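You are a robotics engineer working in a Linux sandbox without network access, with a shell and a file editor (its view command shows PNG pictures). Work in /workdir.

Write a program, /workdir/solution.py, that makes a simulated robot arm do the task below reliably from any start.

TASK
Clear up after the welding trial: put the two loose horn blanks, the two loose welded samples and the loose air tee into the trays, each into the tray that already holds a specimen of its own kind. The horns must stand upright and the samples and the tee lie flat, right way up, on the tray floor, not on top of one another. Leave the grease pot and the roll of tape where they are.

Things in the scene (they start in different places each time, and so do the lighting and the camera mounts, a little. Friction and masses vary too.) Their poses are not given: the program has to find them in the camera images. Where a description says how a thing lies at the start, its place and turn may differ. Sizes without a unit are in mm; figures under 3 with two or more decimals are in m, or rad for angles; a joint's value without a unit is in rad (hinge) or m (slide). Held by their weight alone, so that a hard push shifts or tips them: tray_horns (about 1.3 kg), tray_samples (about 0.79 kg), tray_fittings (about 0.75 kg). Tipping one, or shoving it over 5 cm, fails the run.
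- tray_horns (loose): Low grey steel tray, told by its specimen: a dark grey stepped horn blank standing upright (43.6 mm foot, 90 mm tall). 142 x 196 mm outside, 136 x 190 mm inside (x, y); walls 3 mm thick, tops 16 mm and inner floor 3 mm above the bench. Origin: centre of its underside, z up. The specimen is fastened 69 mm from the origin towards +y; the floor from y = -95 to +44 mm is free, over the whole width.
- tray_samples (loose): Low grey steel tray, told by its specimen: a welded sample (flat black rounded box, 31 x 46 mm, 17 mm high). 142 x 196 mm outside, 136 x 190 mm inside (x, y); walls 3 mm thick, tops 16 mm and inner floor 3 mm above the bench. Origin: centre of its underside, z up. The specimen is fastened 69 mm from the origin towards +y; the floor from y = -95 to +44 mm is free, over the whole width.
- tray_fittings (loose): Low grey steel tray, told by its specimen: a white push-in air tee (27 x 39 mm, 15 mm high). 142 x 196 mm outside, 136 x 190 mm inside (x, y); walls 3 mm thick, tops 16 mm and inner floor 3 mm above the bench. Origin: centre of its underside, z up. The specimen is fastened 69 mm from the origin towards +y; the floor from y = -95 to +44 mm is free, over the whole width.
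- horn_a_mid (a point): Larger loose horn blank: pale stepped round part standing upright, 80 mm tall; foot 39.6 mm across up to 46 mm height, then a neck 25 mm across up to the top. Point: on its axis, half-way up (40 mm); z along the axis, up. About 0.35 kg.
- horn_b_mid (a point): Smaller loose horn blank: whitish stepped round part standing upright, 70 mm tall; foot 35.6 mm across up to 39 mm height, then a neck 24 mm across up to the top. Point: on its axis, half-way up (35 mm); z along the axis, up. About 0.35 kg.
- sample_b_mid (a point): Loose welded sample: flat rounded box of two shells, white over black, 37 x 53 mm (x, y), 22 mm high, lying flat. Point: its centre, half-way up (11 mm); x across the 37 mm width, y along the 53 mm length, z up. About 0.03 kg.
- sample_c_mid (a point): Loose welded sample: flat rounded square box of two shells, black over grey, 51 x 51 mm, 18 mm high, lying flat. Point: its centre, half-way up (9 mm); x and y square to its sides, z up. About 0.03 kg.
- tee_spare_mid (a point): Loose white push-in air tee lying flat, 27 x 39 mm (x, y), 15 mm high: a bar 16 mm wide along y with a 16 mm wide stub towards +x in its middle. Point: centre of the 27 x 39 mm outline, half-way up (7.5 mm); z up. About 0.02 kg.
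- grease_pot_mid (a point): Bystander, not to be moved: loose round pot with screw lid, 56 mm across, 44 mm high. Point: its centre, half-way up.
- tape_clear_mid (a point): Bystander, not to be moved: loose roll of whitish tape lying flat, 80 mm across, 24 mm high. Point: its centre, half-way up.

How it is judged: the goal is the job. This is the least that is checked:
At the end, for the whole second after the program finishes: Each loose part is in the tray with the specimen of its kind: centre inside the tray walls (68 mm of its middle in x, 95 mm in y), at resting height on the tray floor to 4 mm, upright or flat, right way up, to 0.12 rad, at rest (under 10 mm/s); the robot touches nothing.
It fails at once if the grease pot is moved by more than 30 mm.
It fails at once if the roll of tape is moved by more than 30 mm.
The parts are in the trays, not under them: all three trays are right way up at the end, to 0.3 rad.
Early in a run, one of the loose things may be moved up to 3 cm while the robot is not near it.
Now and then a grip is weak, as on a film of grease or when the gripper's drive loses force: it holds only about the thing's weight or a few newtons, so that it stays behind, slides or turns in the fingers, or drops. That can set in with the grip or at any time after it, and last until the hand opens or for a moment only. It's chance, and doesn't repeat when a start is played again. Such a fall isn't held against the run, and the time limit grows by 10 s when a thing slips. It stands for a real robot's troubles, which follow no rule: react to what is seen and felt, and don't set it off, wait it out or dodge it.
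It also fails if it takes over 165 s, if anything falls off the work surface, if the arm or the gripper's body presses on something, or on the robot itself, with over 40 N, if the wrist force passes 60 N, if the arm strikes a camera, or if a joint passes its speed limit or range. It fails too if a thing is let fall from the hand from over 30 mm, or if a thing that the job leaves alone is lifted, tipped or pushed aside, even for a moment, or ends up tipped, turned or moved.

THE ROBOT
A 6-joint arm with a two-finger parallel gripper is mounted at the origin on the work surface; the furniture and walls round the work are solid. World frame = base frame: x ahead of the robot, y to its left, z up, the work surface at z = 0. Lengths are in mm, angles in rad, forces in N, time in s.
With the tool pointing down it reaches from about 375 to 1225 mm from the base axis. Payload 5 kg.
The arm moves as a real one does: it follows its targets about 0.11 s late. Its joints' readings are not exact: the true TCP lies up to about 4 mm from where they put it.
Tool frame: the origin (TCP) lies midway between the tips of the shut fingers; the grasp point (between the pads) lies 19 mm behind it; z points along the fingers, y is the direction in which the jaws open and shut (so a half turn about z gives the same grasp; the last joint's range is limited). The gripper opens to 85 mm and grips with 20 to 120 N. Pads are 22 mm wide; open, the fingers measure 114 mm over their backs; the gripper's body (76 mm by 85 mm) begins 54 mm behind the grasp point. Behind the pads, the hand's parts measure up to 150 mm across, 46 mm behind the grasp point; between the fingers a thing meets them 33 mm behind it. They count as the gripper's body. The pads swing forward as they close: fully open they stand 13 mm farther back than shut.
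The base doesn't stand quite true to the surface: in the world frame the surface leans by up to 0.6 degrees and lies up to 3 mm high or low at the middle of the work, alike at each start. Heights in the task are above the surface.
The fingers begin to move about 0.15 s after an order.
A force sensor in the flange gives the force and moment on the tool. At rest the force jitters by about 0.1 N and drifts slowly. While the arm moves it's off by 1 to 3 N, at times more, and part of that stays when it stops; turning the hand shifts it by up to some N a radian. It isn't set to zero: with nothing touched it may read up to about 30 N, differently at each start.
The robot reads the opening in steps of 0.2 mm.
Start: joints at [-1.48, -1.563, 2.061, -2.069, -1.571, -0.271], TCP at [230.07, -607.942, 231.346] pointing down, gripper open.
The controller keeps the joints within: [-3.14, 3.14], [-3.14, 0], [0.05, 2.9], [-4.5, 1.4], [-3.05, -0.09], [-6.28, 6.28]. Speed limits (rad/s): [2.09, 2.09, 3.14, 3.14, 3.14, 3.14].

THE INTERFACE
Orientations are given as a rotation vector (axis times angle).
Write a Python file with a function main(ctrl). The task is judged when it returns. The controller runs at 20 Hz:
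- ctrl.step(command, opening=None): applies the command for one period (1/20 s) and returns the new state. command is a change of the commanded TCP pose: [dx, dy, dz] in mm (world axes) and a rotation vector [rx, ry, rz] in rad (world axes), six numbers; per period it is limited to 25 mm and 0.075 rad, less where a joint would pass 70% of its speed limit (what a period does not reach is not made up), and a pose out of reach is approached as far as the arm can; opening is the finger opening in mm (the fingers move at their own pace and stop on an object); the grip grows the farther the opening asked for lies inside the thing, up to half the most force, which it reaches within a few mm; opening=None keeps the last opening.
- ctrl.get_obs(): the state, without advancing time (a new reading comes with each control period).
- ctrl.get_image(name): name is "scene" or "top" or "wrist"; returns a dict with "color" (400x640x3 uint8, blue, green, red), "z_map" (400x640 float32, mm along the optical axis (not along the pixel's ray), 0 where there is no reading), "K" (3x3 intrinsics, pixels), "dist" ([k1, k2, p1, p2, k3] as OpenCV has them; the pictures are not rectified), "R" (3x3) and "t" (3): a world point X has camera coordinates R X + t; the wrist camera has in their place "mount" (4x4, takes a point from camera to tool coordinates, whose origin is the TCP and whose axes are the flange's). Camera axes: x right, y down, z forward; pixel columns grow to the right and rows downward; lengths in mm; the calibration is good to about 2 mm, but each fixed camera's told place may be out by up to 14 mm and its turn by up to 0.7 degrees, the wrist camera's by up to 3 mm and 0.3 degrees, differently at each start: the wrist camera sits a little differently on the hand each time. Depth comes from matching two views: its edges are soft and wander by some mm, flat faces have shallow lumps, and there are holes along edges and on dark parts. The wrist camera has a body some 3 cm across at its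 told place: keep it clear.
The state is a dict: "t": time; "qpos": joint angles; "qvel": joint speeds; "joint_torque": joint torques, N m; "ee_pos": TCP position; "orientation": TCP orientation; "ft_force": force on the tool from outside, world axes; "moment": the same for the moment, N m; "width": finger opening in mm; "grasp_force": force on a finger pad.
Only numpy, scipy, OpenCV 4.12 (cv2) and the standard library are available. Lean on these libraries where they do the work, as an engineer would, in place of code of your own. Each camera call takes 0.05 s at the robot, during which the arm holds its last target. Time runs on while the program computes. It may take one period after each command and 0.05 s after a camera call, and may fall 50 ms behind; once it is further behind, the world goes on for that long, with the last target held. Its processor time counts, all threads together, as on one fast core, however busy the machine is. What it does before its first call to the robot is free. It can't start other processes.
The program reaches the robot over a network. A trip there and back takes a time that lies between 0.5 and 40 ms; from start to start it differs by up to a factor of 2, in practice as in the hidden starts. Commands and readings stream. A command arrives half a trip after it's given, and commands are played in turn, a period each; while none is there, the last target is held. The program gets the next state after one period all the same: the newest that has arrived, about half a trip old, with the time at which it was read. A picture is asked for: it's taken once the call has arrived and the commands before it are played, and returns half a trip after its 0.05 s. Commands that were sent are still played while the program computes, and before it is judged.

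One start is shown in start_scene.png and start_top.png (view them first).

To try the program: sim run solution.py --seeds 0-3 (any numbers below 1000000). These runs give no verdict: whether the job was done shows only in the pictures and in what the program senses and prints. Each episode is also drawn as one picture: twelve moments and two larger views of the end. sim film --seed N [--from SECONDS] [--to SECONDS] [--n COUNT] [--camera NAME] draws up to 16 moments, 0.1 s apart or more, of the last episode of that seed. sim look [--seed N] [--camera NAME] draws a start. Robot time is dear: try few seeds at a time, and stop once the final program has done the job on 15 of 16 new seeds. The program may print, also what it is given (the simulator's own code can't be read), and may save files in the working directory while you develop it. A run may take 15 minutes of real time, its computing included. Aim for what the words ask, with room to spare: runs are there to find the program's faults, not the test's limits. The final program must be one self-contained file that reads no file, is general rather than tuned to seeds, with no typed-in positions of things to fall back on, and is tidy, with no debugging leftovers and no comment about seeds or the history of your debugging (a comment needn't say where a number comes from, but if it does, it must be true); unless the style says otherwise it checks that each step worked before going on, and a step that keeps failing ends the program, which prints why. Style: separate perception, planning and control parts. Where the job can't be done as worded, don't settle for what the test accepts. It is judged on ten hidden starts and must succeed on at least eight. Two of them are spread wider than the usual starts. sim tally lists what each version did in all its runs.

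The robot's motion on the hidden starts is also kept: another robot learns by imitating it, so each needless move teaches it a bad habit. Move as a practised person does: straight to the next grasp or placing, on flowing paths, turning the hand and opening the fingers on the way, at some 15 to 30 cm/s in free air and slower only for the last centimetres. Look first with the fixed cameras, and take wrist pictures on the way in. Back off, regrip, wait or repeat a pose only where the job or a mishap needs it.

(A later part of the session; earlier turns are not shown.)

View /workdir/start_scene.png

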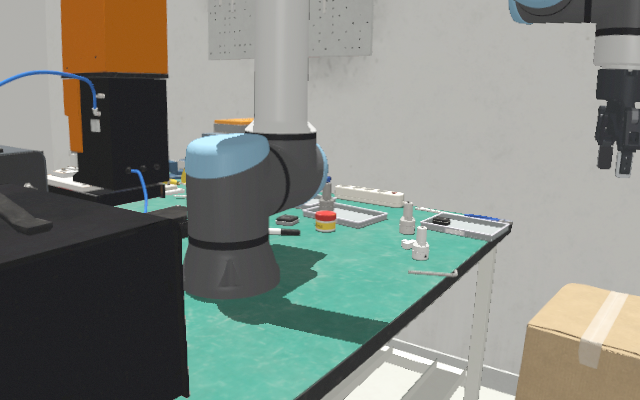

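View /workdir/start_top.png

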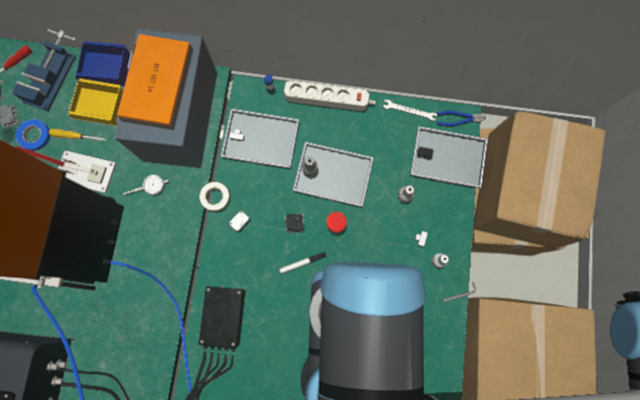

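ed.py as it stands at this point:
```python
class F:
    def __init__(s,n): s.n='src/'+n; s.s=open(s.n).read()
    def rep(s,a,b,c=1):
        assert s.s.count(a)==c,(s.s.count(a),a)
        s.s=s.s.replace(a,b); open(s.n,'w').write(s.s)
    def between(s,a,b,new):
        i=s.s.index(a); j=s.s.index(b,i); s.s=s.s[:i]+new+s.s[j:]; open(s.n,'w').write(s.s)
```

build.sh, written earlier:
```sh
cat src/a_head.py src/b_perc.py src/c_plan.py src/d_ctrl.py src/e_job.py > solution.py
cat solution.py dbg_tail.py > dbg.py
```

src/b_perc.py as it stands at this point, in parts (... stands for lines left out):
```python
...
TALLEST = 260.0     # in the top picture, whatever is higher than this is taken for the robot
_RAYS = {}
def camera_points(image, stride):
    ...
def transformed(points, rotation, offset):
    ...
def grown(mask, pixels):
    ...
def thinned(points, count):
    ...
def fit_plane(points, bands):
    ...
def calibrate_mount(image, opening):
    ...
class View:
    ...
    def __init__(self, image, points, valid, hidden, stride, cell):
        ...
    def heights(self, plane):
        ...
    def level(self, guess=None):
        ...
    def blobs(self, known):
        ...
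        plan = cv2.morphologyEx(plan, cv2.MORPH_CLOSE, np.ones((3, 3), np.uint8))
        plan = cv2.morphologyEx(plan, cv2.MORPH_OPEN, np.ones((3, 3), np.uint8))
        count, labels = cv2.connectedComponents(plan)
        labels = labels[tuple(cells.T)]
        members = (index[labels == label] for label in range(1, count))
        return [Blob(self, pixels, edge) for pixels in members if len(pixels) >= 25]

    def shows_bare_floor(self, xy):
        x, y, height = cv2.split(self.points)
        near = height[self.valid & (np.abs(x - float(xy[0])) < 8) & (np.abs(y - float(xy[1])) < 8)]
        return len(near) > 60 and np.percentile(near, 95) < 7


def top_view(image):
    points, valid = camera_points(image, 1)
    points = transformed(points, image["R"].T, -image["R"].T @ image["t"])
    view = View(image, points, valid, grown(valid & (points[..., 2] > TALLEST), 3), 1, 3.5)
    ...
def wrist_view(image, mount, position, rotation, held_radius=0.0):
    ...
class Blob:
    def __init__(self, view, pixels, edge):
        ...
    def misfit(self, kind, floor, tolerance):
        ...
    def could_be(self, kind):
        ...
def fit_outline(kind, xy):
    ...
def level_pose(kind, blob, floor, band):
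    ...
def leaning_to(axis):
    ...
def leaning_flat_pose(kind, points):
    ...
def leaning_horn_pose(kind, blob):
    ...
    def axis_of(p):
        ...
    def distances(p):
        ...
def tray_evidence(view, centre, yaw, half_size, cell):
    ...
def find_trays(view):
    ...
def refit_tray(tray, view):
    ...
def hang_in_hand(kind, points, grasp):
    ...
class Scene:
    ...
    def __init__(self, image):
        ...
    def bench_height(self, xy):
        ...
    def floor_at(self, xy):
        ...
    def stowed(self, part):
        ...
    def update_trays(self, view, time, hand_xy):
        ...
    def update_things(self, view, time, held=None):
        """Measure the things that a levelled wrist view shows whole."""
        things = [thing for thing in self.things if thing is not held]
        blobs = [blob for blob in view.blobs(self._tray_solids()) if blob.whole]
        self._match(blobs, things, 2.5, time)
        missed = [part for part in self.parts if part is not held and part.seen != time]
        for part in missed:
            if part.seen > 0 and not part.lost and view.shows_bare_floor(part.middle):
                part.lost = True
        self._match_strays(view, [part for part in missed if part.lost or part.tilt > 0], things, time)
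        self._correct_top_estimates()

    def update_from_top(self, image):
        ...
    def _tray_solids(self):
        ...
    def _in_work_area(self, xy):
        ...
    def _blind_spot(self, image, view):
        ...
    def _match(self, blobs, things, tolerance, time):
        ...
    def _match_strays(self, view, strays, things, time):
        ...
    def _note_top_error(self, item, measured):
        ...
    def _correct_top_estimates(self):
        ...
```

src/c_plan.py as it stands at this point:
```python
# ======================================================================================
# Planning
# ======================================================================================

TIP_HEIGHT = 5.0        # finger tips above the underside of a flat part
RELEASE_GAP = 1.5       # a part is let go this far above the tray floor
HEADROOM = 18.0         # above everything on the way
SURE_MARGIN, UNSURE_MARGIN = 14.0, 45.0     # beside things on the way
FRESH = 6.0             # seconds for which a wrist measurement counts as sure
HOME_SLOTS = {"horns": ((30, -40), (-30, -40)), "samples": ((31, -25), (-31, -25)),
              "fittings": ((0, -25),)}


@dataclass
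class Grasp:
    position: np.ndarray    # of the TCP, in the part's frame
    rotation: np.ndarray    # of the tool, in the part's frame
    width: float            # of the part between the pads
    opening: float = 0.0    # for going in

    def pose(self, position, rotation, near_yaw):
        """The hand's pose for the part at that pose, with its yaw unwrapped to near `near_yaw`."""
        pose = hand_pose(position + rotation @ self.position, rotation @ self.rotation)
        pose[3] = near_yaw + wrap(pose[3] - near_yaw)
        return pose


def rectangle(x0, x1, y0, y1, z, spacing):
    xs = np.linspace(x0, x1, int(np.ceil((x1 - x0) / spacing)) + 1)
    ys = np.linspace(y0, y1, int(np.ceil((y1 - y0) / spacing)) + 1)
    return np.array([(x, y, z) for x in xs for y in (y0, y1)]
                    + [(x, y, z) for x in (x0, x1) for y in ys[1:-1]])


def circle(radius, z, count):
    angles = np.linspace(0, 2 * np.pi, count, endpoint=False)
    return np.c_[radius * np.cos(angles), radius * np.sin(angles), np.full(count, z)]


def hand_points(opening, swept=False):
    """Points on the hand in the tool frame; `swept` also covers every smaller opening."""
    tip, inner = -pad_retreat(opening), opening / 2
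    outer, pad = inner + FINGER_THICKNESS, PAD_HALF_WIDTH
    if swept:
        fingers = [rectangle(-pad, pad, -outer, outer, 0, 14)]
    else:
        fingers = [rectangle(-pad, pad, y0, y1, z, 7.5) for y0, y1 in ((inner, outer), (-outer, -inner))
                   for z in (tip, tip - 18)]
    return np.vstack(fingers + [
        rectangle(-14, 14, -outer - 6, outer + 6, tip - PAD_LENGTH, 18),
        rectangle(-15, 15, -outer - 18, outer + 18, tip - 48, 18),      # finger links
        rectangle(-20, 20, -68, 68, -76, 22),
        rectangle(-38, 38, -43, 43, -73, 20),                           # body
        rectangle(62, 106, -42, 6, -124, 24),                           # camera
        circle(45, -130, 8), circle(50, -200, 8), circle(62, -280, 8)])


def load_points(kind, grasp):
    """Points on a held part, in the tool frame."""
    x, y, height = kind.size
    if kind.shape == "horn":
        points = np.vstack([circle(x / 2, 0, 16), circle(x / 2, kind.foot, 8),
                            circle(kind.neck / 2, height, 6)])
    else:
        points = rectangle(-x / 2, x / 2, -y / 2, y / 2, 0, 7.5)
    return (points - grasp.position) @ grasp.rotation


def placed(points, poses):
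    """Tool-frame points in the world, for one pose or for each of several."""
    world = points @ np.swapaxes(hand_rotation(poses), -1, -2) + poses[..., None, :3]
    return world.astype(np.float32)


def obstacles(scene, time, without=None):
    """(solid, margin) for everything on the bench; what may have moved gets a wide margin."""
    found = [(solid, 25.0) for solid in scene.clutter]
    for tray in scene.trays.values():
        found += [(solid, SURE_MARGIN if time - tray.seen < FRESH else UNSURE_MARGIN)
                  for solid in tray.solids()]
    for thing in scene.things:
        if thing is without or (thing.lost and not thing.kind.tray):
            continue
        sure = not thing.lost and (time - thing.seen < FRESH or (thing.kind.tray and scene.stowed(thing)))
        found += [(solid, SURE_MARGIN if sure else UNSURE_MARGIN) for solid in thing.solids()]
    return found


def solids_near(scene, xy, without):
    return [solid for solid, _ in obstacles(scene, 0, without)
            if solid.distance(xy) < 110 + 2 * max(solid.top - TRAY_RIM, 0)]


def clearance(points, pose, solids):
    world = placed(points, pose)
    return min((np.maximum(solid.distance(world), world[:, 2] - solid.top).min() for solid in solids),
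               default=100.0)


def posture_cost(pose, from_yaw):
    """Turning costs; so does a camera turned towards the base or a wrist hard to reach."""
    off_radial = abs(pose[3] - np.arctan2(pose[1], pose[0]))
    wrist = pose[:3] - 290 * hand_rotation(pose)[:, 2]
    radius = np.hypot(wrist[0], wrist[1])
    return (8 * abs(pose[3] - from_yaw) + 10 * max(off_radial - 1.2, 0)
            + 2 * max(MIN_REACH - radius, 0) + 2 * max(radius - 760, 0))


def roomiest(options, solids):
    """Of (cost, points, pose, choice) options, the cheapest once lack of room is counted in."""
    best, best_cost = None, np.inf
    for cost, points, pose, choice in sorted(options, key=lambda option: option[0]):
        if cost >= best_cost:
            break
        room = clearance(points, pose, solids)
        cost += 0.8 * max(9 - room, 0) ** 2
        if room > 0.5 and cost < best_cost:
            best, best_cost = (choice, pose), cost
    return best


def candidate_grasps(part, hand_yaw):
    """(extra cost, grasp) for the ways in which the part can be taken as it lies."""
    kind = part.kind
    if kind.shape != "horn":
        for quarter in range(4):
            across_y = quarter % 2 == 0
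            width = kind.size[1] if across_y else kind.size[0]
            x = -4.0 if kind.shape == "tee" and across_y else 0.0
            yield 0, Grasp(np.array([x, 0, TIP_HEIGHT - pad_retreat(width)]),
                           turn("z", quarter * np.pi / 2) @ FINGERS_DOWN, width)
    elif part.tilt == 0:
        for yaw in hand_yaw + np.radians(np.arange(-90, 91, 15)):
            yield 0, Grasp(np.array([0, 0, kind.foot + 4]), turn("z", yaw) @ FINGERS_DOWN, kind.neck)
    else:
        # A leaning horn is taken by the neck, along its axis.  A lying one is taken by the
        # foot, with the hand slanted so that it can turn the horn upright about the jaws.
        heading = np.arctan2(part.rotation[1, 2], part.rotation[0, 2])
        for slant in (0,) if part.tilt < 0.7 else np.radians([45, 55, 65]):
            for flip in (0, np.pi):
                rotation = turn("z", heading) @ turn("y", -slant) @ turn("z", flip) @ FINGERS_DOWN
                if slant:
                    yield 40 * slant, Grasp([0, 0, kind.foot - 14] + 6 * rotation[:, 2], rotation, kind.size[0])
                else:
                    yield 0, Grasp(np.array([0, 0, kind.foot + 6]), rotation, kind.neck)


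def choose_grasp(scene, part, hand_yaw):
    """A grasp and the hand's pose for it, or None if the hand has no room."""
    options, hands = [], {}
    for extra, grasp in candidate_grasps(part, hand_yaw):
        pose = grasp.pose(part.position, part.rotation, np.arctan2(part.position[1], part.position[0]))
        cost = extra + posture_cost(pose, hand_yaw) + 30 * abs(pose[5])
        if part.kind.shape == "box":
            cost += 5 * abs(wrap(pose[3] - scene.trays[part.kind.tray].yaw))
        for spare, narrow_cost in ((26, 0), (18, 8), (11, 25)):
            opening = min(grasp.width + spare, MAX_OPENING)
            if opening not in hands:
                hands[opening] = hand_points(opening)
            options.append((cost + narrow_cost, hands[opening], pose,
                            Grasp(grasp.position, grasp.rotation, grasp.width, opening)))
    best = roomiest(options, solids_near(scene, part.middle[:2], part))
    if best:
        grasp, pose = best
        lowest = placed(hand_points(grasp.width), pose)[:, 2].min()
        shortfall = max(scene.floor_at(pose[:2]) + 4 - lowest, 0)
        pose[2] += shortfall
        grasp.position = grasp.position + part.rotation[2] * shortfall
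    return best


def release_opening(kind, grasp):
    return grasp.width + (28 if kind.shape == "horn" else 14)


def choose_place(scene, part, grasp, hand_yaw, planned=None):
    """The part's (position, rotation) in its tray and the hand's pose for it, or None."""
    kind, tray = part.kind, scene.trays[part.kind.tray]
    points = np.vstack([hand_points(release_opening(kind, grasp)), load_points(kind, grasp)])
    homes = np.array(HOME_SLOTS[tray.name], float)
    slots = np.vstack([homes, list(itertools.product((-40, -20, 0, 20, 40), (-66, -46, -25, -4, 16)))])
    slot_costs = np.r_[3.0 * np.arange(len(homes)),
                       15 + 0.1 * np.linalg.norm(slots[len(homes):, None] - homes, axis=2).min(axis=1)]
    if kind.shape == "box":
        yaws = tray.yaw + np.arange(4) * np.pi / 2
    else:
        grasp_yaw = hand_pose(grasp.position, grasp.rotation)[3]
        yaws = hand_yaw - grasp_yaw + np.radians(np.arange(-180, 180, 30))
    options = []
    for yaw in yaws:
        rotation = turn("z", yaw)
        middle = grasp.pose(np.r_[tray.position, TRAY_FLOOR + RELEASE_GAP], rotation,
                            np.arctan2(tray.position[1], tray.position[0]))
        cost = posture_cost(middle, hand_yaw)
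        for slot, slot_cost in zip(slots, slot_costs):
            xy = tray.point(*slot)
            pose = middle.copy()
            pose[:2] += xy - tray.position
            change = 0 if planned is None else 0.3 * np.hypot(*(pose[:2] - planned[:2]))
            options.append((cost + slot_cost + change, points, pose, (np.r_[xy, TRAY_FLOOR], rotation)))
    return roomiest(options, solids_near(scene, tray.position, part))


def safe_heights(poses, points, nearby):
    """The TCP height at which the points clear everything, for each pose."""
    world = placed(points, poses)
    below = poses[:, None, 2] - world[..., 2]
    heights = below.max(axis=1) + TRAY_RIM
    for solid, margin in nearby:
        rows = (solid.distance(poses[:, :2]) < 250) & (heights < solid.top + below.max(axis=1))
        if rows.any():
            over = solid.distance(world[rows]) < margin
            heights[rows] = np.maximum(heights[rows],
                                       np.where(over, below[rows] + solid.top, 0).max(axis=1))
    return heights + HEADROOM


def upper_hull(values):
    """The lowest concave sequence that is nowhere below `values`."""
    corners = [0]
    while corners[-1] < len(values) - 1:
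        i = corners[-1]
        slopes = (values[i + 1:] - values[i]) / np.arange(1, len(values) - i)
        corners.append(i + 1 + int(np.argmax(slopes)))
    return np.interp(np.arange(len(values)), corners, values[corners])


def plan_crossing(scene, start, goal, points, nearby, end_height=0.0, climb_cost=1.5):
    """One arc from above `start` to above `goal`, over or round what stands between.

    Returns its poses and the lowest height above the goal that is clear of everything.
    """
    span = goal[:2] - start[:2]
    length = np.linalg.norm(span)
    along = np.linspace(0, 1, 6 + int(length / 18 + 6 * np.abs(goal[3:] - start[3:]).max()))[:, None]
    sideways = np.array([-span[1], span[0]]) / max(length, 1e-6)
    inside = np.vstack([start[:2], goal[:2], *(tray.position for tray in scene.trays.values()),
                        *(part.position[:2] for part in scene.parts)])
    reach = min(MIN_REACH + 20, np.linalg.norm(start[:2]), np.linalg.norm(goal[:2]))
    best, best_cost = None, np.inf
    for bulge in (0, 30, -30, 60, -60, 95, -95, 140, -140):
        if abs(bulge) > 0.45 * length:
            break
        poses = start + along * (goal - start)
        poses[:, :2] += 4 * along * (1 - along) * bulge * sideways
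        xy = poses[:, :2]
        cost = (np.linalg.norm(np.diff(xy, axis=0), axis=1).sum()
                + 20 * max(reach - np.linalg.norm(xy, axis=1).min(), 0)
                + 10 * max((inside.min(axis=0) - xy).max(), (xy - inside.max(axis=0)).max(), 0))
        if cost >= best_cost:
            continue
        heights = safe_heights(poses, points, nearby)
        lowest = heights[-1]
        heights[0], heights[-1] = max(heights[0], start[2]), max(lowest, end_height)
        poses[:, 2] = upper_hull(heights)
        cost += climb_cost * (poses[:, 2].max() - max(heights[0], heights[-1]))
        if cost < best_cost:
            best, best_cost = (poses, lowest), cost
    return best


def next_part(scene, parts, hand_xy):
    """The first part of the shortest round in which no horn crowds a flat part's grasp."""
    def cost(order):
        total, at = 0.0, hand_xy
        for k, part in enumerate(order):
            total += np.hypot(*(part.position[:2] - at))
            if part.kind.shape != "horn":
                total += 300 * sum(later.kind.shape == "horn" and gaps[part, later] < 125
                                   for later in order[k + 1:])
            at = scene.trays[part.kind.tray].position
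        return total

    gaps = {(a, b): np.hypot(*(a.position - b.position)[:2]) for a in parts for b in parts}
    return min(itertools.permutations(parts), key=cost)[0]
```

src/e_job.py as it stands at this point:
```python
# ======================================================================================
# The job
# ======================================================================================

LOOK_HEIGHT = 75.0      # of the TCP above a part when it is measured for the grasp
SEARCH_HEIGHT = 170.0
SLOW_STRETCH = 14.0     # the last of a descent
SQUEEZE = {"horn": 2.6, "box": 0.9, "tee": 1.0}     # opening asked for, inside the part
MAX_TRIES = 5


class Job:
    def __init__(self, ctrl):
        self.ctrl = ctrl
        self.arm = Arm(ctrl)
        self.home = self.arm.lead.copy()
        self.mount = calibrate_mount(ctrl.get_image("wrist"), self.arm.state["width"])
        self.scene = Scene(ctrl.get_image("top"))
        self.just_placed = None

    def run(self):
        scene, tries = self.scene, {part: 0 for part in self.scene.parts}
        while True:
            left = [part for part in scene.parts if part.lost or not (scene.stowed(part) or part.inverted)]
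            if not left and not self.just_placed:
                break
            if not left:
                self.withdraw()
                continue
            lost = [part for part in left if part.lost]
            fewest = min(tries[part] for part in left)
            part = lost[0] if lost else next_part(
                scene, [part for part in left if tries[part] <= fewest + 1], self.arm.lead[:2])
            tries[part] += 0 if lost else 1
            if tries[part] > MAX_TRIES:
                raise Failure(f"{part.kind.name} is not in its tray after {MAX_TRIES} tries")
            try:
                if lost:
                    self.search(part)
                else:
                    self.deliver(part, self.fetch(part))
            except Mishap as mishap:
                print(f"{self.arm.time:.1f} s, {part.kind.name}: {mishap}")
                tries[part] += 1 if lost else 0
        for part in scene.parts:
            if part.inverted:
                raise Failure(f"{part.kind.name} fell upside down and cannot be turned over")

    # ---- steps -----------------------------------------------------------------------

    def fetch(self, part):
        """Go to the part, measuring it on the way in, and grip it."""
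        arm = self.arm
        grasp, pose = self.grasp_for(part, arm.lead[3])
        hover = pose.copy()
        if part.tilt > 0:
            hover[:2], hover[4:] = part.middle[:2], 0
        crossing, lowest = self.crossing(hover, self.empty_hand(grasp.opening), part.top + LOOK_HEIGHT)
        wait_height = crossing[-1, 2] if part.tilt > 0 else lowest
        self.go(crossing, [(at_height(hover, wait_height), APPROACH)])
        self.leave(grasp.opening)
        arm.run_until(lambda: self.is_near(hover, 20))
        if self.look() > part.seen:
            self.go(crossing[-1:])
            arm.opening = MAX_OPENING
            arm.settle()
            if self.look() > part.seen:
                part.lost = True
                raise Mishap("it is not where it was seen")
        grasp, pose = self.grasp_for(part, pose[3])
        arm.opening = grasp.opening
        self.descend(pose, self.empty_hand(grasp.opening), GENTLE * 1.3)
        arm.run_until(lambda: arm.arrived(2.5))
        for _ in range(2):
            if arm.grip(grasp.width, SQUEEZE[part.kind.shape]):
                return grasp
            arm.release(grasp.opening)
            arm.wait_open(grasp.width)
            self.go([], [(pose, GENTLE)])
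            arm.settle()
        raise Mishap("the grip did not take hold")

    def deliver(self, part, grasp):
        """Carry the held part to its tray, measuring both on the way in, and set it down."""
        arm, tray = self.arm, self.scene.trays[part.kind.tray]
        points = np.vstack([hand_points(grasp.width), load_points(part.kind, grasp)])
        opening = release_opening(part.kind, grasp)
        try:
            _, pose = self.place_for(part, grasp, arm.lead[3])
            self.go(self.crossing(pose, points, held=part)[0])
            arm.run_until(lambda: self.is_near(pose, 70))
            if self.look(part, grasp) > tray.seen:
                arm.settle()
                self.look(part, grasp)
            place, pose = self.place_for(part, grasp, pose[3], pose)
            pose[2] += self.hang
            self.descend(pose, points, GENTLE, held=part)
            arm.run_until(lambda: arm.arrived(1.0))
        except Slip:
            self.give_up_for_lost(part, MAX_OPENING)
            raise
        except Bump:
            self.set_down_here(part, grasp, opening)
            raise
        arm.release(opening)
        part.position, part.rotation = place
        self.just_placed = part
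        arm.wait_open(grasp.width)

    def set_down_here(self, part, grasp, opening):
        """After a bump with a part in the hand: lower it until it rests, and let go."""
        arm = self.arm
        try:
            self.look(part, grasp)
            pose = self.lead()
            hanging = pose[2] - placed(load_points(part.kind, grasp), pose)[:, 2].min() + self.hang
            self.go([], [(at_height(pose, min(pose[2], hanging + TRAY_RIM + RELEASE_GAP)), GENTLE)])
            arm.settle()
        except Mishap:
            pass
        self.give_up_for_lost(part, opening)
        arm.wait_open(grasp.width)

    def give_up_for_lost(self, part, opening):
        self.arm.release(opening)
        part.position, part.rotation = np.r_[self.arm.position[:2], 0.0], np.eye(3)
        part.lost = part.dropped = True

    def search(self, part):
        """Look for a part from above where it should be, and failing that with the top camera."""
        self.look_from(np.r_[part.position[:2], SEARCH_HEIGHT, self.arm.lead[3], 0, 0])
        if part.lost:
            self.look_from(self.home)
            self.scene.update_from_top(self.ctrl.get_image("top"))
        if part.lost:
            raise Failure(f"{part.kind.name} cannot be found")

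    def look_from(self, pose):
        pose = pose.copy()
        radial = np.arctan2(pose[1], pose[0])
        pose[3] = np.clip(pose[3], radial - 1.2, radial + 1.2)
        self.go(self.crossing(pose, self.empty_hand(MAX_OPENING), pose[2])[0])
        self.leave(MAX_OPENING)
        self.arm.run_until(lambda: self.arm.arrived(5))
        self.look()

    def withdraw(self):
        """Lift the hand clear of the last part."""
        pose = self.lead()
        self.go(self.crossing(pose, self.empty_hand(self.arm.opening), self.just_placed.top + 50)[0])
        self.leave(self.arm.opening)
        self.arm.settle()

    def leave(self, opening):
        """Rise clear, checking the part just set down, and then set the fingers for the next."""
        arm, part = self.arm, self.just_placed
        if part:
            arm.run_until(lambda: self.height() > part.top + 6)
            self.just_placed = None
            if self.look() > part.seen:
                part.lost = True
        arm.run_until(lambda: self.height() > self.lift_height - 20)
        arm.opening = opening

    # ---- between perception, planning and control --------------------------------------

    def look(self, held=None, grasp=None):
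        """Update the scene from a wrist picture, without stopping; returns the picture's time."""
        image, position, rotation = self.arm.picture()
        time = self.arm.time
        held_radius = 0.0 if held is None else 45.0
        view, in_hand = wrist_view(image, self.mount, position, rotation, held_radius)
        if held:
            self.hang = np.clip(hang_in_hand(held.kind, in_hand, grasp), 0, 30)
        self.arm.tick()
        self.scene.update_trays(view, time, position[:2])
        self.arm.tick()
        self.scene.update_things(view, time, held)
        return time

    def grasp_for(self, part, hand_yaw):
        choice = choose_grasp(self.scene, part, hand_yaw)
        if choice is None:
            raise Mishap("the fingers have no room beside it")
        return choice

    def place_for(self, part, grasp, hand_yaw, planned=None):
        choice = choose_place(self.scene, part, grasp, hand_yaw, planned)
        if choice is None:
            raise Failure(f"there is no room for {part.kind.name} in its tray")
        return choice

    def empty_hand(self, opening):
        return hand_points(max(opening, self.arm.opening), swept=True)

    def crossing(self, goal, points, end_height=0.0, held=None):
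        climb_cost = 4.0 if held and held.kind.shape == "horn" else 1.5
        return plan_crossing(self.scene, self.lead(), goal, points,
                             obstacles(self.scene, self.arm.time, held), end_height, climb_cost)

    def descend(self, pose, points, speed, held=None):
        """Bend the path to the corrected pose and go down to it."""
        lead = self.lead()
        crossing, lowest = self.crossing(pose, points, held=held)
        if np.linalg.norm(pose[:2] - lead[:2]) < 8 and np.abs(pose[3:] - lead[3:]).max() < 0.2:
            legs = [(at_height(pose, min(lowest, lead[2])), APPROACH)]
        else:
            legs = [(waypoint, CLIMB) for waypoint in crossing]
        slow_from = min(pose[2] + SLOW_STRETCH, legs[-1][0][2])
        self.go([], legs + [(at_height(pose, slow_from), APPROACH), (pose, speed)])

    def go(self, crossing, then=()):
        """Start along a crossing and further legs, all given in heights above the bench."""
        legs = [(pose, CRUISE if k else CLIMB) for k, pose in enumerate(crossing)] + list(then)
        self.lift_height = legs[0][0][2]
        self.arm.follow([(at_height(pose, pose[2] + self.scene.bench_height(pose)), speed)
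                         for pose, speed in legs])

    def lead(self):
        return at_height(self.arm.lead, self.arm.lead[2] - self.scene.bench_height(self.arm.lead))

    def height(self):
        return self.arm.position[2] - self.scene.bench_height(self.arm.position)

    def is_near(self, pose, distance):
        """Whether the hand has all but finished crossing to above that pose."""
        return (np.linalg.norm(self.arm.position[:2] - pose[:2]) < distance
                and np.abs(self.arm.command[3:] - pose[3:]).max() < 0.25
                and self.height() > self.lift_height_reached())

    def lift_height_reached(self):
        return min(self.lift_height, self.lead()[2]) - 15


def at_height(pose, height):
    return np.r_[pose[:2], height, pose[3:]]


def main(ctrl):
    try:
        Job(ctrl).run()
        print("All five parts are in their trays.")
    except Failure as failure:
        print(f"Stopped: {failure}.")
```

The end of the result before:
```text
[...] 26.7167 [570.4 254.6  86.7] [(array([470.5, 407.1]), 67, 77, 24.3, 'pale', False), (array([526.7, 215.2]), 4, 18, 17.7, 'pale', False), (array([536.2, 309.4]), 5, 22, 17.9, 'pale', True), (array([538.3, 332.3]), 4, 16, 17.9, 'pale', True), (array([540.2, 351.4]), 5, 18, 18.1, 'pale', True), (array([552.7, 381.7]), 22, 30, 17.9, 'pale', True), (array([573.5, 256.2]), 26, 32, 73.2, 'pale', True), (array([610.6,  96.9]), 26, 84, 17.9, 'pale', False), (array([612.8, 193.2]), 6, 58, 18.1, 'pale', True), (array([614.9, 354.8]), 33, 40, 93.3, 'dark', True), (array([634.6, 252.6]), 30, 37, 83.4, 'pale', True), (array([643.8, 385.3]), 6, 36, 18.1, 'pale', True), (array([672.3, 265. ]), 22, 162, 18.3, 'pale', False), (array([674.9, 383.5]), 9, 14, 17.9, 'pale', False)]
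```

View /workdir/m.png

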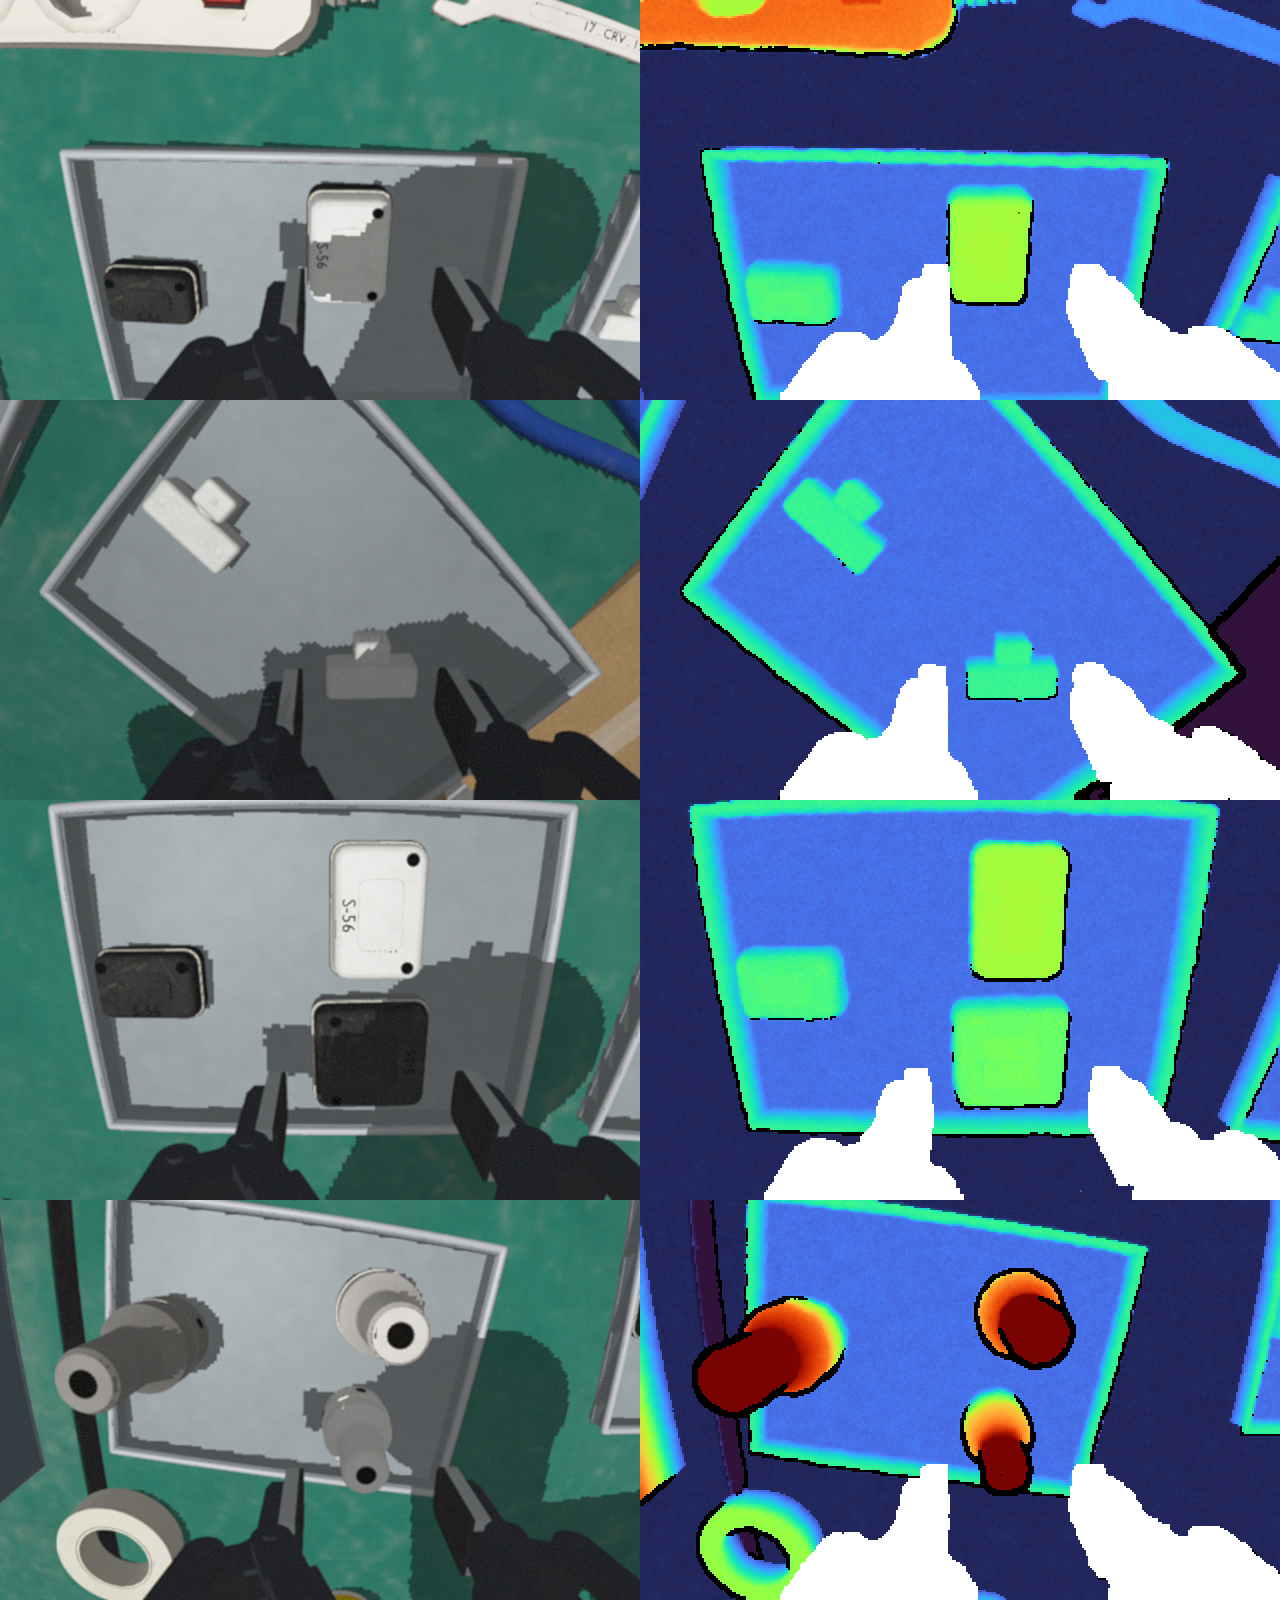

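```bash
cd /workdir; python3 - <<'E'
from ed import F
f=F('b_perc.py')
f.rep('''    def shows_bare_floor(self, xy):
        x, y, height = cv2.split(self.points)
        near = height[self.valid & (np.abs(x - float(xy[0])) < 8) & (np.abs(y - float(xy[1])) < 8)]
        return len(near) > 60 and np.percentile(near, 95) < 7
''','''    def heights_round(self, xy, half):
        x, y, height = cv2.split(self.points)
        return height[self.valid & (np.abs(x - float(xy[0])) < half) & (np.abs(y - float(xy[1])) < half)]

    def shows_bare_floor(self, xy):
        heights = self.heights_round(xy, 8)
        return len(heights) > 60 and np.percentile(heights, 95) < 7

    def shows_top_of(self, thing):
        """Whether a level top lies where the thing's should, even if partly hidden."""
        heights = self.heights_round(thing.position, 11 if thing.kind.shape == "box" else 6)
        return len(heights) > 30 and np.abs(np.percentile(heights, [50, 95]) - thing.top).max() < 2.5
''')
f.rep('''            if part.seen > 0 and not part.lost and view.shows_bare_floor(part.middle):
                part.lost = True
''','''            if self.stowed(part) and view.shows_top_of(part):
                part.seen = time
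            elif part.seen > 0 and not part.lost and view.shows_bare_floor(part.middle):
                part.lost = True
''')
f=F('c_plan.py')
f.rep("nearby, end_height=0.0, climb_cost=1.5):","nearby, start_height, end_height, climb_cost):")
f.rep("max(heights[0], start[2])","max(heights[0], start[2], start_height)")
f=F('e_job.py')
f.rep('''        return plan_crossing(self.scene, self.lead(), goal, points,
                             obstacles(self.scene, self.arm.time, held), end_height, climb_cost)''','''        start_height = self.just_placed.top + 28 if self.just_placed else 0.0
        return plan_crossing(self.scene, self.lead(), goal, points, obstacles(self.scene, self.arm.time, held),
                             start_height, end_height, climb_cost)''')
E
sh build.sh; sim run dbg.py --seeds 1-4
```

```text
seed 1: ran (30.18 s, 0.34 s of it while the program computed)
  peaks (forces smoothed over 0.04 s; joint_speed as a share of its limit): {'wrist_N': 5.06, 'joint_speed': 0.29}
  printed:
     2.17 look [ 315.2 -277.1  131.3]   bench 4.3 horn_b [ 328. -296.    0.]; sample_c [ 427.6 -224.1    0. ]  
    3.72 grip 24 -> True 21.1 27 [ 327.9 -295.7   48.3]
     5.62 look [630.2 -66.6  82.5] held hang 0.9 bench 5.0  Tfittings [ 631.5 -230. ] 0.006; Thorns [625.7  -5.4] 0.089 
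     7.13 look [649.7 -44.2 101.5]   bench 4.9 horn_b [658.9 -43.1   3. ] Thorns [626.6  -4.7] 0.086 
     8.20 look [435.  -77.5 143.3]   bench 3.2 horn_a [425.  -95.8   0. ]; sample_b [492.5 -18.2   0. ]  
    9.45 grip 25 -> True 22.9 23 [425.  -95.8  53.9]
     10.52 look [573.5 -70.6  88. ] held hang 0.4 bench 4.5 horn_b [657.8 -41.8   3. ] Tfittings [ 633.5 -228.3] 0.010; Thorns [626.5  -3.6] 0.095 
     12.07 look [586.9 -42.8 109. ]   bench 4.3 horn_a [600.6 -46.1   3. ]; horn_b [658.2 -42.5   3. ] Tfittings [ 631.7 -229.2] 0.011; Thorns [625.8  -4.6] 0.089 
     12.63 look [494.9 -18.8  86.3]   bench 3.5 horn_a [600.6 -46.1   3. ]; sample_b [495.5 -16.5   0. ] Thorns [625.3  -4.6] 0.086 
    13.73 grip 37 -> True 36.6 25 [495.5 -16.5   7.7]
     15.04 look [599.  173.8  40.3] held hang 0.4 bench 2.7  Tsamples [600.4 223.3] -0.017; Thorns [626.5  -1.5] 0.086 
     16.56 look [621.3 198.7  50.2]   bench 3.9 sample_b [630.4 198.4   3. ] Tsamples [600.5 224.1] -0.019 
     17.73 look [379.9 222.9  75.5]   bench 0.3 tee [378.8 226.3   0. ]  
    18.93 grip 27 -> True 26.9 12 [378.7 226.3   5.2]
     21.48 look [ 614.4 -220.8   47.1] held hang 0.2 bench 5.8  Tfittings [ 631.3 -230.6] 0.003 
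     22.84 look [ 622.5 -254.3   46.6]   bench 6.3 tee [ 631.2 -255.6    3. ] Tfittings [ 631.5 -231. ] 0.004 
     23.80 look [ 430.9 -224.6   84.3]   bench 4.4 sample_c [ 430.1 -222.5    0. ]  
    24.90 grip 51 -> True 50.6 23 [ 430.1 -222.5    6.6]
     26.96 look [552.3 172.4  45.9] held hang 0.4 bench 2.4 sample_b [630.4 198.4   3. ] Tsamples [600.1 223.5] -0.017 
     28.48 look [568.8 199.   53.4]   bench 3.8 sample_b [629.9 198.1   3. ]; sample_c [568.2 199.1   3. ] Tsamples [600.3 224.2] -0.020 
    horn_a [-29.6 -42.2]; horn_b [ 28.1 -43.6]; sample_b [ 30.1 -25.5]; sample_c [-31.6 -25.7]; tee [ -0.4 -24.7]; shift [ 10.5 -21.3]
    All five parts are in their trays.
    gaps []
    saved 2
seed 2: ran (31.5 s, 0.21 s of it while the program computed)
  peaks (forces smoothed over 0.04 s; joint_speed as a share of its limit): {'wrist_N': 5.9, 'joint_speed': 0.37}
  printed:
     2.34 look [ 493.9 -275.7  141.4]   bench 5.1 horn_a [ 486.6 -280.5    0. ] Thorns [ 622.5 -242. ] -0.088 
    3.59 grip 25 -> True 22.9 25 [ 486.6 -280.5   55.8]
     4.56 look [ 610.1 -283.5   90.8] held hang 0.0 bench 6.7  Thorns [ 625.  -242.4] -0.085 
     6.17 look [ 643.6 -273.4  113.1]   bench 8.0 horn_a [ 650.6 -284.2    3. ] Thorns [ 623.6 -241.3] -0.088 
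     7.74 look [438.5  17.8  79.1]   bench 2.4 tee [432.   27.3   0. ] Tsamples [566.3  52.3] -0.093 
    8.84 grip 39 -> True 38.4 19 [433.9  23.7   6.4]
     10.50 look [623.7 214.7  43.8] held hang 0.1 bench 3.1  Tfittings [643.7 262. ] -0.073; Tsamples [568.5  54.2] -0.093 
     11.91 look [636.9 237.6  43.4]   bench 3.2 tee [642.7 236.1   3. ] Tfittings [644.3 262.9] -0.075 
     13.28 look [391.2 381.5 130.1]   bench 0.0 horn_b [393.9 384.3   0. ]; sample_c [355.7 277.9   0. ]; tape [482.2 410.4   0. ]  
    14.47 grip 24 -> True 21.8 13 [393.8 384.3  43.7]
     17.59 look [ 565.3 -252.4   86.7] held hang 0.3 bench 6.1  Thorns [ 624.6 -243.5] -0.088 
     19.16 look [ 581.9 -278.2  100.3]   bench 7.5 horn_a [ 649.9 -283.9    3. ]; horn_b [ 590.7 -280.3    3. ] Thorns [ 623.3 -241.9] -0.086 
     20.02 look [ 417.6 -231.4   88.2]   bench 4.8 sample_b [ 416. -232.    0.]  
    21.12 grip 53 -> True 52.6 27 [ 416.1 -232.1    6.7]
     22.68 look [580.9   3.3  41.6] held hang 0.6 bench 4.1  Tsamples [568.8  52.4] -0.093 
     24.19 look [587.   35.6  54.3]   bench 4.9 sample_b [596.1  26.1   3. ] Tsamples [568.8  53.5] -0.091 
     25.66 look [357.9 275.7  79. ]   bench 0.2 sample_c [356.2 277.6   0. ]  
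    26.76 grip 51 -> True 50.6 24 [356.3 277.6   2.5]
     28.27 look [514.4  60.7  57. ] held hang 0.0 bench 2.9 sample_b [596.1  26.1   3. ] Tsamples [569.1  51.8] -0.095 
     29.74 look [536.   29.8  54.2]   bench 5.0 sample_b [596.2  24.9   3. ]; sample_c [536.  30.   3.] Tsamples [568.6  52.9] -0.095 
    horn_a [ 30.1 -39.6]; horn_b [-29.2 -41. ]; sample_b [ 30.1 -25.3]; sample_c [-30.2 -25.9]; tee [  0.4 -26.8]; shift [-7.6 -5.1]
    All five parts are in their trays.
    gaps []
    saved 5
seed 3: ran (29.17 s, 0.38 s of it while the program computed)
  peaks (forces smoothed over 0.04 s; joint_speed as a share of its limit): {'wrist_N': 5.69, 'joint_speed': 0.26}
  printed:
     2.39 look [ 423.  -265.1  130.3]   bench 4.8 horn_b [ 423.8 -256.5    0. ]  
    3.79 grip 24 -> True 20.9 19 [ 423.6 -256.3   48.6]
     5.55 look [663.4 -43.2  82.7] held hang 0.8 bench 5.2  Tfittings [ 619.6 -241.2] 0.004; Thorns [639.2  30.7] 0.009 
     7.12 look [661.6 -14.7 101.6]   bench 5.9 horn_b [669.2  -9.1   3. ] Thorns [638.7  31.2] 0.013 
     8.12 look [ 490.7 -130.8  145.7]   bench 4.2 horn_a [ 470.9 -132.2    0. ]; horn_b [665.8 -10.2   3. ]; tee [ 447.6 -195.8    0. ] Tfittings [ 617.6 -242. ] -0.001 
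    9.38 grip 25 -> True 22.9 22 [ 470.9 -132.1   54.7]
     10.38 look [579.6 -35.4  88.2] held hang 0.4 bench 4.3 horn_b [667.   -9.5   3. ] Thorns [638.1  31.3] 0.012 
     11.95 look [599.3 -20.  109.7]   bench 5.1 horn_a [607.4  -9.4   3. ]; horn_b [668.3  -9.3   3. ] Thorns [638.2  31.3] 0.013 
     13.02 look [ 447.3 -190.4   81.7]   bench 3.7 tee [ 446.6 -196.5    0. ]  
    14.07 grip 39 -> True 38.4 19 [ 444.1 -193.4    7.7]
     15.07 look [ 578.7 -249.    42.5] held hang 0.0 bench 5.7  Tfittings [ 617.9 -242.7] 0.001 
     16.43 look [ 612.5 -257.    44.7]   bench 6.2 tee [ 618.5 -268.1    3. ] Tfittings [ 618.9 -242.3] -0.002 
     18.25 look [455.3 128.4  82.1]   bench 1.6 sample_c [458.2 135.2   0. ]; grease_pot [462.9  28.6   0. ]  
    19.50 grip 51 -> True 50.6 24 [458.2 135.2   3.9]
     20.87 look [653.8 255.2  38.3] held hang 0.0 bench 2.8  Tsamples [657.4 287.6] -0.066 
     22.32 look [676.3 261.9  47.4]   bench 3.0 sample_c [687.8 261.2   3. ] Tsamples [656.3 287.2] -0.071 
     23.63 look [389.3 297.7  84.6]   bench 0.3 sample_b [390.1 299.3   0. ]; tape [480.  410.2   0. ]  
    24.78 grip 53 -> True 52.6 27 [390.2 299.4   2.2]
     26.00 look [585.9 270.1  37.3] held hang 0.4 bench 2.0  Tsamples [656.9 287.2] -0.069 
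     27.46 look [624.4 264.4  61.2]   bench 2.5 sample_b [623.6 264.9   3. ]; sample_c [687.2 260.7   3. ] Tsamples [655.6 287.2] -0.071 
    horn_a [-31.3 -40.3]; horn_b [ 29.6 -41. ]; sample_b [-30.4 -24.5]; sample_c [ 33.4 -24.3]; tee [ -0.3 -25.8]; shift [0.5 8.1]
    All five parts are in their trays.
    gaps []
    saved 3
seed 4: ran (31.5 s, 0.28 s of it while the program computed)
  peaks (forces smoothed over 0.04 s; joint_speed as a share of its limit): {'wrist_N': 6.16, 'joint_speed': 0.41}
  printed:
     2.69 look [ 448.4 -156.4  131.5]   bench 4.4 horn_b [ 462.7 -163.4    0. ]; sample_c [ 401.2 -225.     0. ]; tee [ 497.2 -242.3    0. ] Tsamples [547.5  -4.5] -0.061 
    3.94 grip 24 -> True 21.8 14 [ 462.7 -163.4   48.2]
     5.20 look [ 633.5 -275.2   83.6] held hang 0.7 bench 6.8  Thorns [ 635.  -222.8] -0.082 
     6.82 look [ 653.3 -264.1  100.5]   bench 7.8 horn_b [ 661.5 -265.6    3. ] Thorns [ 635.3 -223.1] -0.085 
     7.67 look [ 501.3 -242.9   85.6]   bench 5.4 tee [ 496.8 -242.4    0. ] Thorns [ 634.5 -222.3] -0.086 
    8.78 grip 27 -> True 26.4 24 [ 496.8 -242.4   10.5]
     10.88 look [590.4 175.8  43.1] held hang 0.6 bench 2.9  Tsamples [550.8  -0.4] -0.067; Tfittings [599.2 240. ] -0.004 
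     12.25 look [591.  216.9  46.1]   bench 3.9 tee [597.9 215.    3. ] Tfittings [599.3 241.2] -0.006 
     13.26 look [410.9 259.3 141.5]   bench 1.0 horn_a [406.3 260.9   0. ]; tape [472.8 412.9   0. ]  
    14.46 grip 25 -> True 22.9 20 [406.3 260.9  51.6]
     16.97 look [ 585.  -233.4  104.4] held hang 0.4 bench 6.0 horn_b [ 661.5 -265.6    3. ] Thorns [ 635.  -221.8] -0.086 
     18.52 look [ 587.7 -256.8  111.3]   bench 6.2 horn_a [ 601.9 -258.4    3. ]; horn_b [ 661.2 -263.7    3. ] Thorns [ 635.2 -222.3] -0.085 
     19.44 look [ 403.7 -225.4   83.8]   bench 3.8 sample_c [ 400.1 -224.6    0. ]  
    20.54 grip 51 -> True 50.6 26 [ 400.2 -224.7    6.1]
     21.90 look [559.  -50.6  38.9] held hang 0.0 bench 4.2  Tsamples [549.4  -3.2] -0.064 
     23.36 look [572.6 -21.6  48. ]   bench 4.1 sample_c [579.6 -29.6   3. ] Tsamples [550.2  -2.5] -0.065 
     25.27 look [309.1 331.7  80.8]   bench -0.8 sample_b [309.2 334.    0. ]  
    26.38 grip 37 -> True 36.6 25 [309.2 334.    3.4]
     28.28 look [498.6   7.8  66.2] held hang 0.0 bench 3.4 sample_c [579.6 -29.6   3. ] Tsamples [549.2  -1.8] -0.065 
     29.74 look [516.8 -24.8  56.6]   bench 3.8 sample_b [516.7 -24.1   3. ]; sample_c [578.9 -29.4   3. ] Tsamples [549.5  -2.5] -0.067 
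    horn_a [-30.2 -38.8]; horn_b [ 29.4 -39.1]; sample_b [-31.3 -23.8]; sample_c [ 31.1 -24.9]; tee [ -1.2 -26.2]; shift [12.6 -4.5]
    All five parts are in their trays.
    gaps []
    saved 4
seed 1 drawn, picture: /workdir/pics/film_22_1.png
seed 2 drawn, picture: /workdir/pics/film_22_2.png
seed 3 drawn, picture: /workdir/pics/film_22_3.png
seed 4 drawn, picture: /workdir/pics/film_22_4.png
4 run
```

```bash
cd /workdir; rm d/r*.pkl; cat > fault.py <<'E'

# ---- fault injection (test only) ----
HEADROOM=11.0
_F={'n':0,'done':set(),'part':None}
_del=Job.deliver
def _d(self,part,grasp):
    _F['part']=part; return _del(self,part,grasp)
Job.deliver=_d
def _hook(s,op):
    j=_L.get('job'); p=_F['part']
    if _F['n']>0: _F['n']-=1; return _F['w']
    if j and p and j.arm.held_width and p.kind.name in WHERE and p not in _F['done']:
        d=j.scene.trays[p.kind.tray].wall_distance(j.arm.position[:2])
        low=placed(load_points(p.kind,_F['g']),j.arm.measured_pose(0))[:,2].min()-j.scene.bench_height(j.arm.position)
        if d<WHERE[p.kind.name] and 15<low<30:
            _F['done'].add(p); _F['n']=2; _F['w']=j.arm.held_width+5; print(f'{j.arm.time:.2f} INJECT',p.kind.name,round(d)); return _F['w']
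    return op
_gf=Job.grasp_for
def _gg(self,part,y):
    r=_gf(self,part,y); _F['g']=r[0]
    if part.tilt>0: print('   grasp',r[1][:3],np.degrees(r[1][3:]),r[0].width,r[0].opening)
    return r
Job.grasp_for=_gg
E
mk(){ cat dbg.py fault.py > flt.py; echo "WHERE=$1" >> flt.py; }; mk "{'horn_a':70,'horn_b':55,'sample_b':60,'sample_c':75,'tee':55}"; sim run flt.py --seeds 1-2
```

```text
seed 1: stopped at 21.17 s: the force at the wrist passed 60 N (21.17 s, 0.12 s of it while the program computed)
  peaks (forces smoothed over 0.04 s; joint_speed as a share of its limit): {'wrist_N': 62.57, 'joint_speed': 0.37}
  printed:
     1.94 look [ 315.2 -277.1  131.3]   bench 4.3 horn_b [ 327.9 -295.8    0. ]; sample_c [ 427.3 -224.     0. ]  
    3.44 grip 24 -> True 21.1 27 [ 327.7 -295.5   48.3]
    4.89 INJECT horn_b 47
     5.35 look [637.6 -60.8  75.3] held hang 14.2 bench 5.0  Tfittings [ 631.7 -229.9] 0.008; Thorns [625.8  -5.3] 0.089 
     6.61 look [645.7 -44.7 104.4]   bench 5.0 horn_b [642.2 -55.8   3. ] Thorns [626.6  -4.8] 0.087 
     7.62 look [436.1 -77.3 145.5]   bench 3.3 horn_a [424.8 -95.7   0. ]; horn_b [636.5 -55.7   3. ]; sample_b [492.4 -18.5   0. ]  
    8.88 grip 25 -> True 22.9 22 [424.8 -95.7  54. ]
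    9.62 INJECT horn_a 67
     9.89 look [567.2 -57.2  81.3] held hang 7.1 bench 4.3 horn_b [640.4 -54.8   3. ] Thorns [626.6  -3.9] 0.091 
    10.8 s, horn_a: the hand met something with 38 N
     11.35 look [583.9 -32.  107.5]   bench 4.3 horn_a [588.9 -40.5   3. ]; horn_b [640.2 -55.2   3. ] Thorns [625.7  -4.8] 0.089 
     12.06 look [498.5 -19.4  95.8]   bench 3.5 horn_a [587.5 -39.6   3. ]; sample_b [495.  -16.4   0. ] Thorns [625.2  -4.6] 0.086 
    13.26 grip 37 -> True 36.6 24 [495.1 -16.4   7.7]
    14.11 INJECT sample_b 53
    14.6 s, sample_b: it slipped out of the fingers
     15.48 look [593.1 168.2 170.7]   bench 4.0 sample_b [580.  174.8   3. ] Tsamples [599.9 223.4] -0.019; Thorns [626.2  -2.2] 0.087 
     16.85 look [379.7 222.4  77.5]   bench -0.0 tee [377.9 226.5   0. ]  
    18.00 grip 27 -> True 26.9 12 [377.8 226.5   4.9]
     20.56 look [ 617.8 -228.2   40.6] held hang 0.0 bench 5.9  Tfittings [ 631.3 -230.7] 0.004 
    20.71 INJECT tee -60
    21.1 s, tee: it slipped out of the fingers
    horn_a [-41.8 -33.9]; horn_b [  9.3 -54. ]; sample_b [-19.  -49.1]; sample_c [-164.  -450.7]; tee [  0.1 -24.9]; shift [  9.9 -21.4]
    gaps []
    saved 0
seed 2: ran (39.42 s, 0.16 s of it while the program computed)
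  peaks (forces smoothed over 0.04 s; joint_speed as a share of its limit): {'wrist_N': 52.11, 'joint_speed': 0.39}
  printed:
     2.29 look [ 493.9 -275.7  141.4]   bench 5.1 horn_a [ 486.7 -280.3    0. ] Thorns [ 622.4 -242. ] -0.087 
    3.49 grip 25 -> True 22.9 25 [ 486.7 -280.3   55.8]
    3.89 INJECT horn_a 60
    4.3 s, horn_a: it slipped out of the fingers
     5.11 look [ 569.  -282.8  171.7]   bench 7.5 horn_a [ 529.7 -282.2    0. ] Thorns [ 622.4 -242.2] -0.087 
     5.67 look [ 533.3 -282.3  152.5]   bench 5.5 horn_a [ 528.6 -281.4    0. ] Thorns [ 621.8 -242.4] -0.083 
    6.88 grip 25 -> True 23.1 27 [ 528.6 -281.5   56.2]
     7.64 look [ 618.9 -283.8   82.6] held hang 0.0 bench 6.8  Thorns [ 628.9 -242.4] -0.050 
     9.20 look [ 648.9 -272.7  112.5]   bench 7.0 horn_a [ 657.2 -284.4    3. ] Thorns [ 627.8 -241.8] -0.054 
     10.76 look [439.   17.5  80.2]   bench 3.1 tee [433.4  26.    0. ] Tsamples [566.9  51.5] -0.093 
    11.81 grip 39 -> True 38.4 19 [435.3  22.4   7.1]
    13.28 INJECT tee -22
     13.28 look [630.8 205.2  34.3] held hang 0.8 bench 3.1  Tfittings [644.9 263.3] -0.073; Tsamples [569.9  55.6] -0.091 
    13.7 s, tee: it slipped out of the fingers
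     14.64 look [645.8 235.2 168.3]   bench 4.6 tee [637.1 230.8   3. ] Tfittings [644.3 262.6] -0.075; Tsamples [568.6  54.1] -0.092 
     16.21 look [392.4 380.9 135.4]   bench -0.2 horn_b [393.7 384.4   0. ]; sample_c [355.2 278.6   0. ]; tape [482.1 410.3   0. ]  
    17.41 grip 24 -> True 21.8 13 [393.7 384.4  43.4]
     20.52 look [ 575.  -258.8   79.1] held hang 0.1 bench 6.3 horn_a [ 657.2 -284.4    3. ] Thorns [ 627.1 -242. ] -0.052 
    20.62 INJECT horn_b -18
    21.0 s, horn_b: it slipped out of the fingers
     21.88 look [ 595.5 -280.6  173.2]   bench 6.7 horn_a [ 657.2 -284.4    3. ]; horn_b [ 607.6 -313.2   22.5] tilt 1.67; sample_b [ 417.3 -234.     0. ] Thorns [ 627.2 -242.2] -0.051 
    22.0 s, horn_b: the fingers have no room beside it
     23.09 look [ 419.4 -234.5   88.4]   bench 4.0 sample_b [ 414.7 -231.9    0. ]  
    24.24 grip 53 -> True 52.6 28 [ 414.8 -232.1    5.8]
    25.34 INJECT sample_b 60
     26.18 look [578.8  -7.6  37.2] held hang 20.0 bench 4.3  Tsamples [580.6  81.8] -0.014 
    26.6 s, sample_b: the hand met something with 48 N
     27.49 look [579.1  -7.7 171.4]   bench 5.5 sample_b [574.6 -48.3   0. ]; tee [637.1 230.8   3. ] Tsamples [580.2  81.7] -0.015 
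     29.05 look [575.2 -42.7 112.7]   bench 4.9 sample_b [574.6 -48.    0. ] Tsamples [579.9  82.2] -0.014 
    30.45 grip 37 -> True 36.6 24 [574.6 -48.    9.2]
     32.01 look [605.4  41.8  34.7] held hang 0.5 bench 4.2  Tsamples [580.8  82.9] -0.014 
     33.38 look [604.2  63.9  51.2]   bench 5.0 sample_b [611.3  58.8   3. ] Tsamples [580.8  83.3] -0.013 
     34.84 look [357.3 276.9  78.1]   bench 0.2 sample_c [356.8 277.7   0. ]  
    35.94 grip 51 -> True 50.6 23 [356.9 277.8   2.4]
     37.36 look [525.3  86.3  53.2] held hang 0.0 bench 3.0 sample_b [611.3  58.8   3. ] Tsamples [581.   81.7] -0.013 
    37.81 INJECT sample_c -38
    38.1 s, horn_b: the fingers have no room beside it
    38.1 s, horn_b: the fingers have no room beside it
    38.1 s, horn_b: the fingers have no room beside it
    horn_a [ 32.1 -40.6]; horn_b [-16.  -71.9]; sample_b [ 30.6 -22.5]; sample_c [-31. -25.]; tee [ -4.7 -32.3]; shift [-7.9 -6. ]
    Stopped: horn_b is not in its tray after 5 tries.
    gaps []
    saved 1
seed 1 drawn, picture: /workdir/pics/film_24_1.png
seed 2 drawn, picture: /workdir/pics/film_24_2.png
2 run
```

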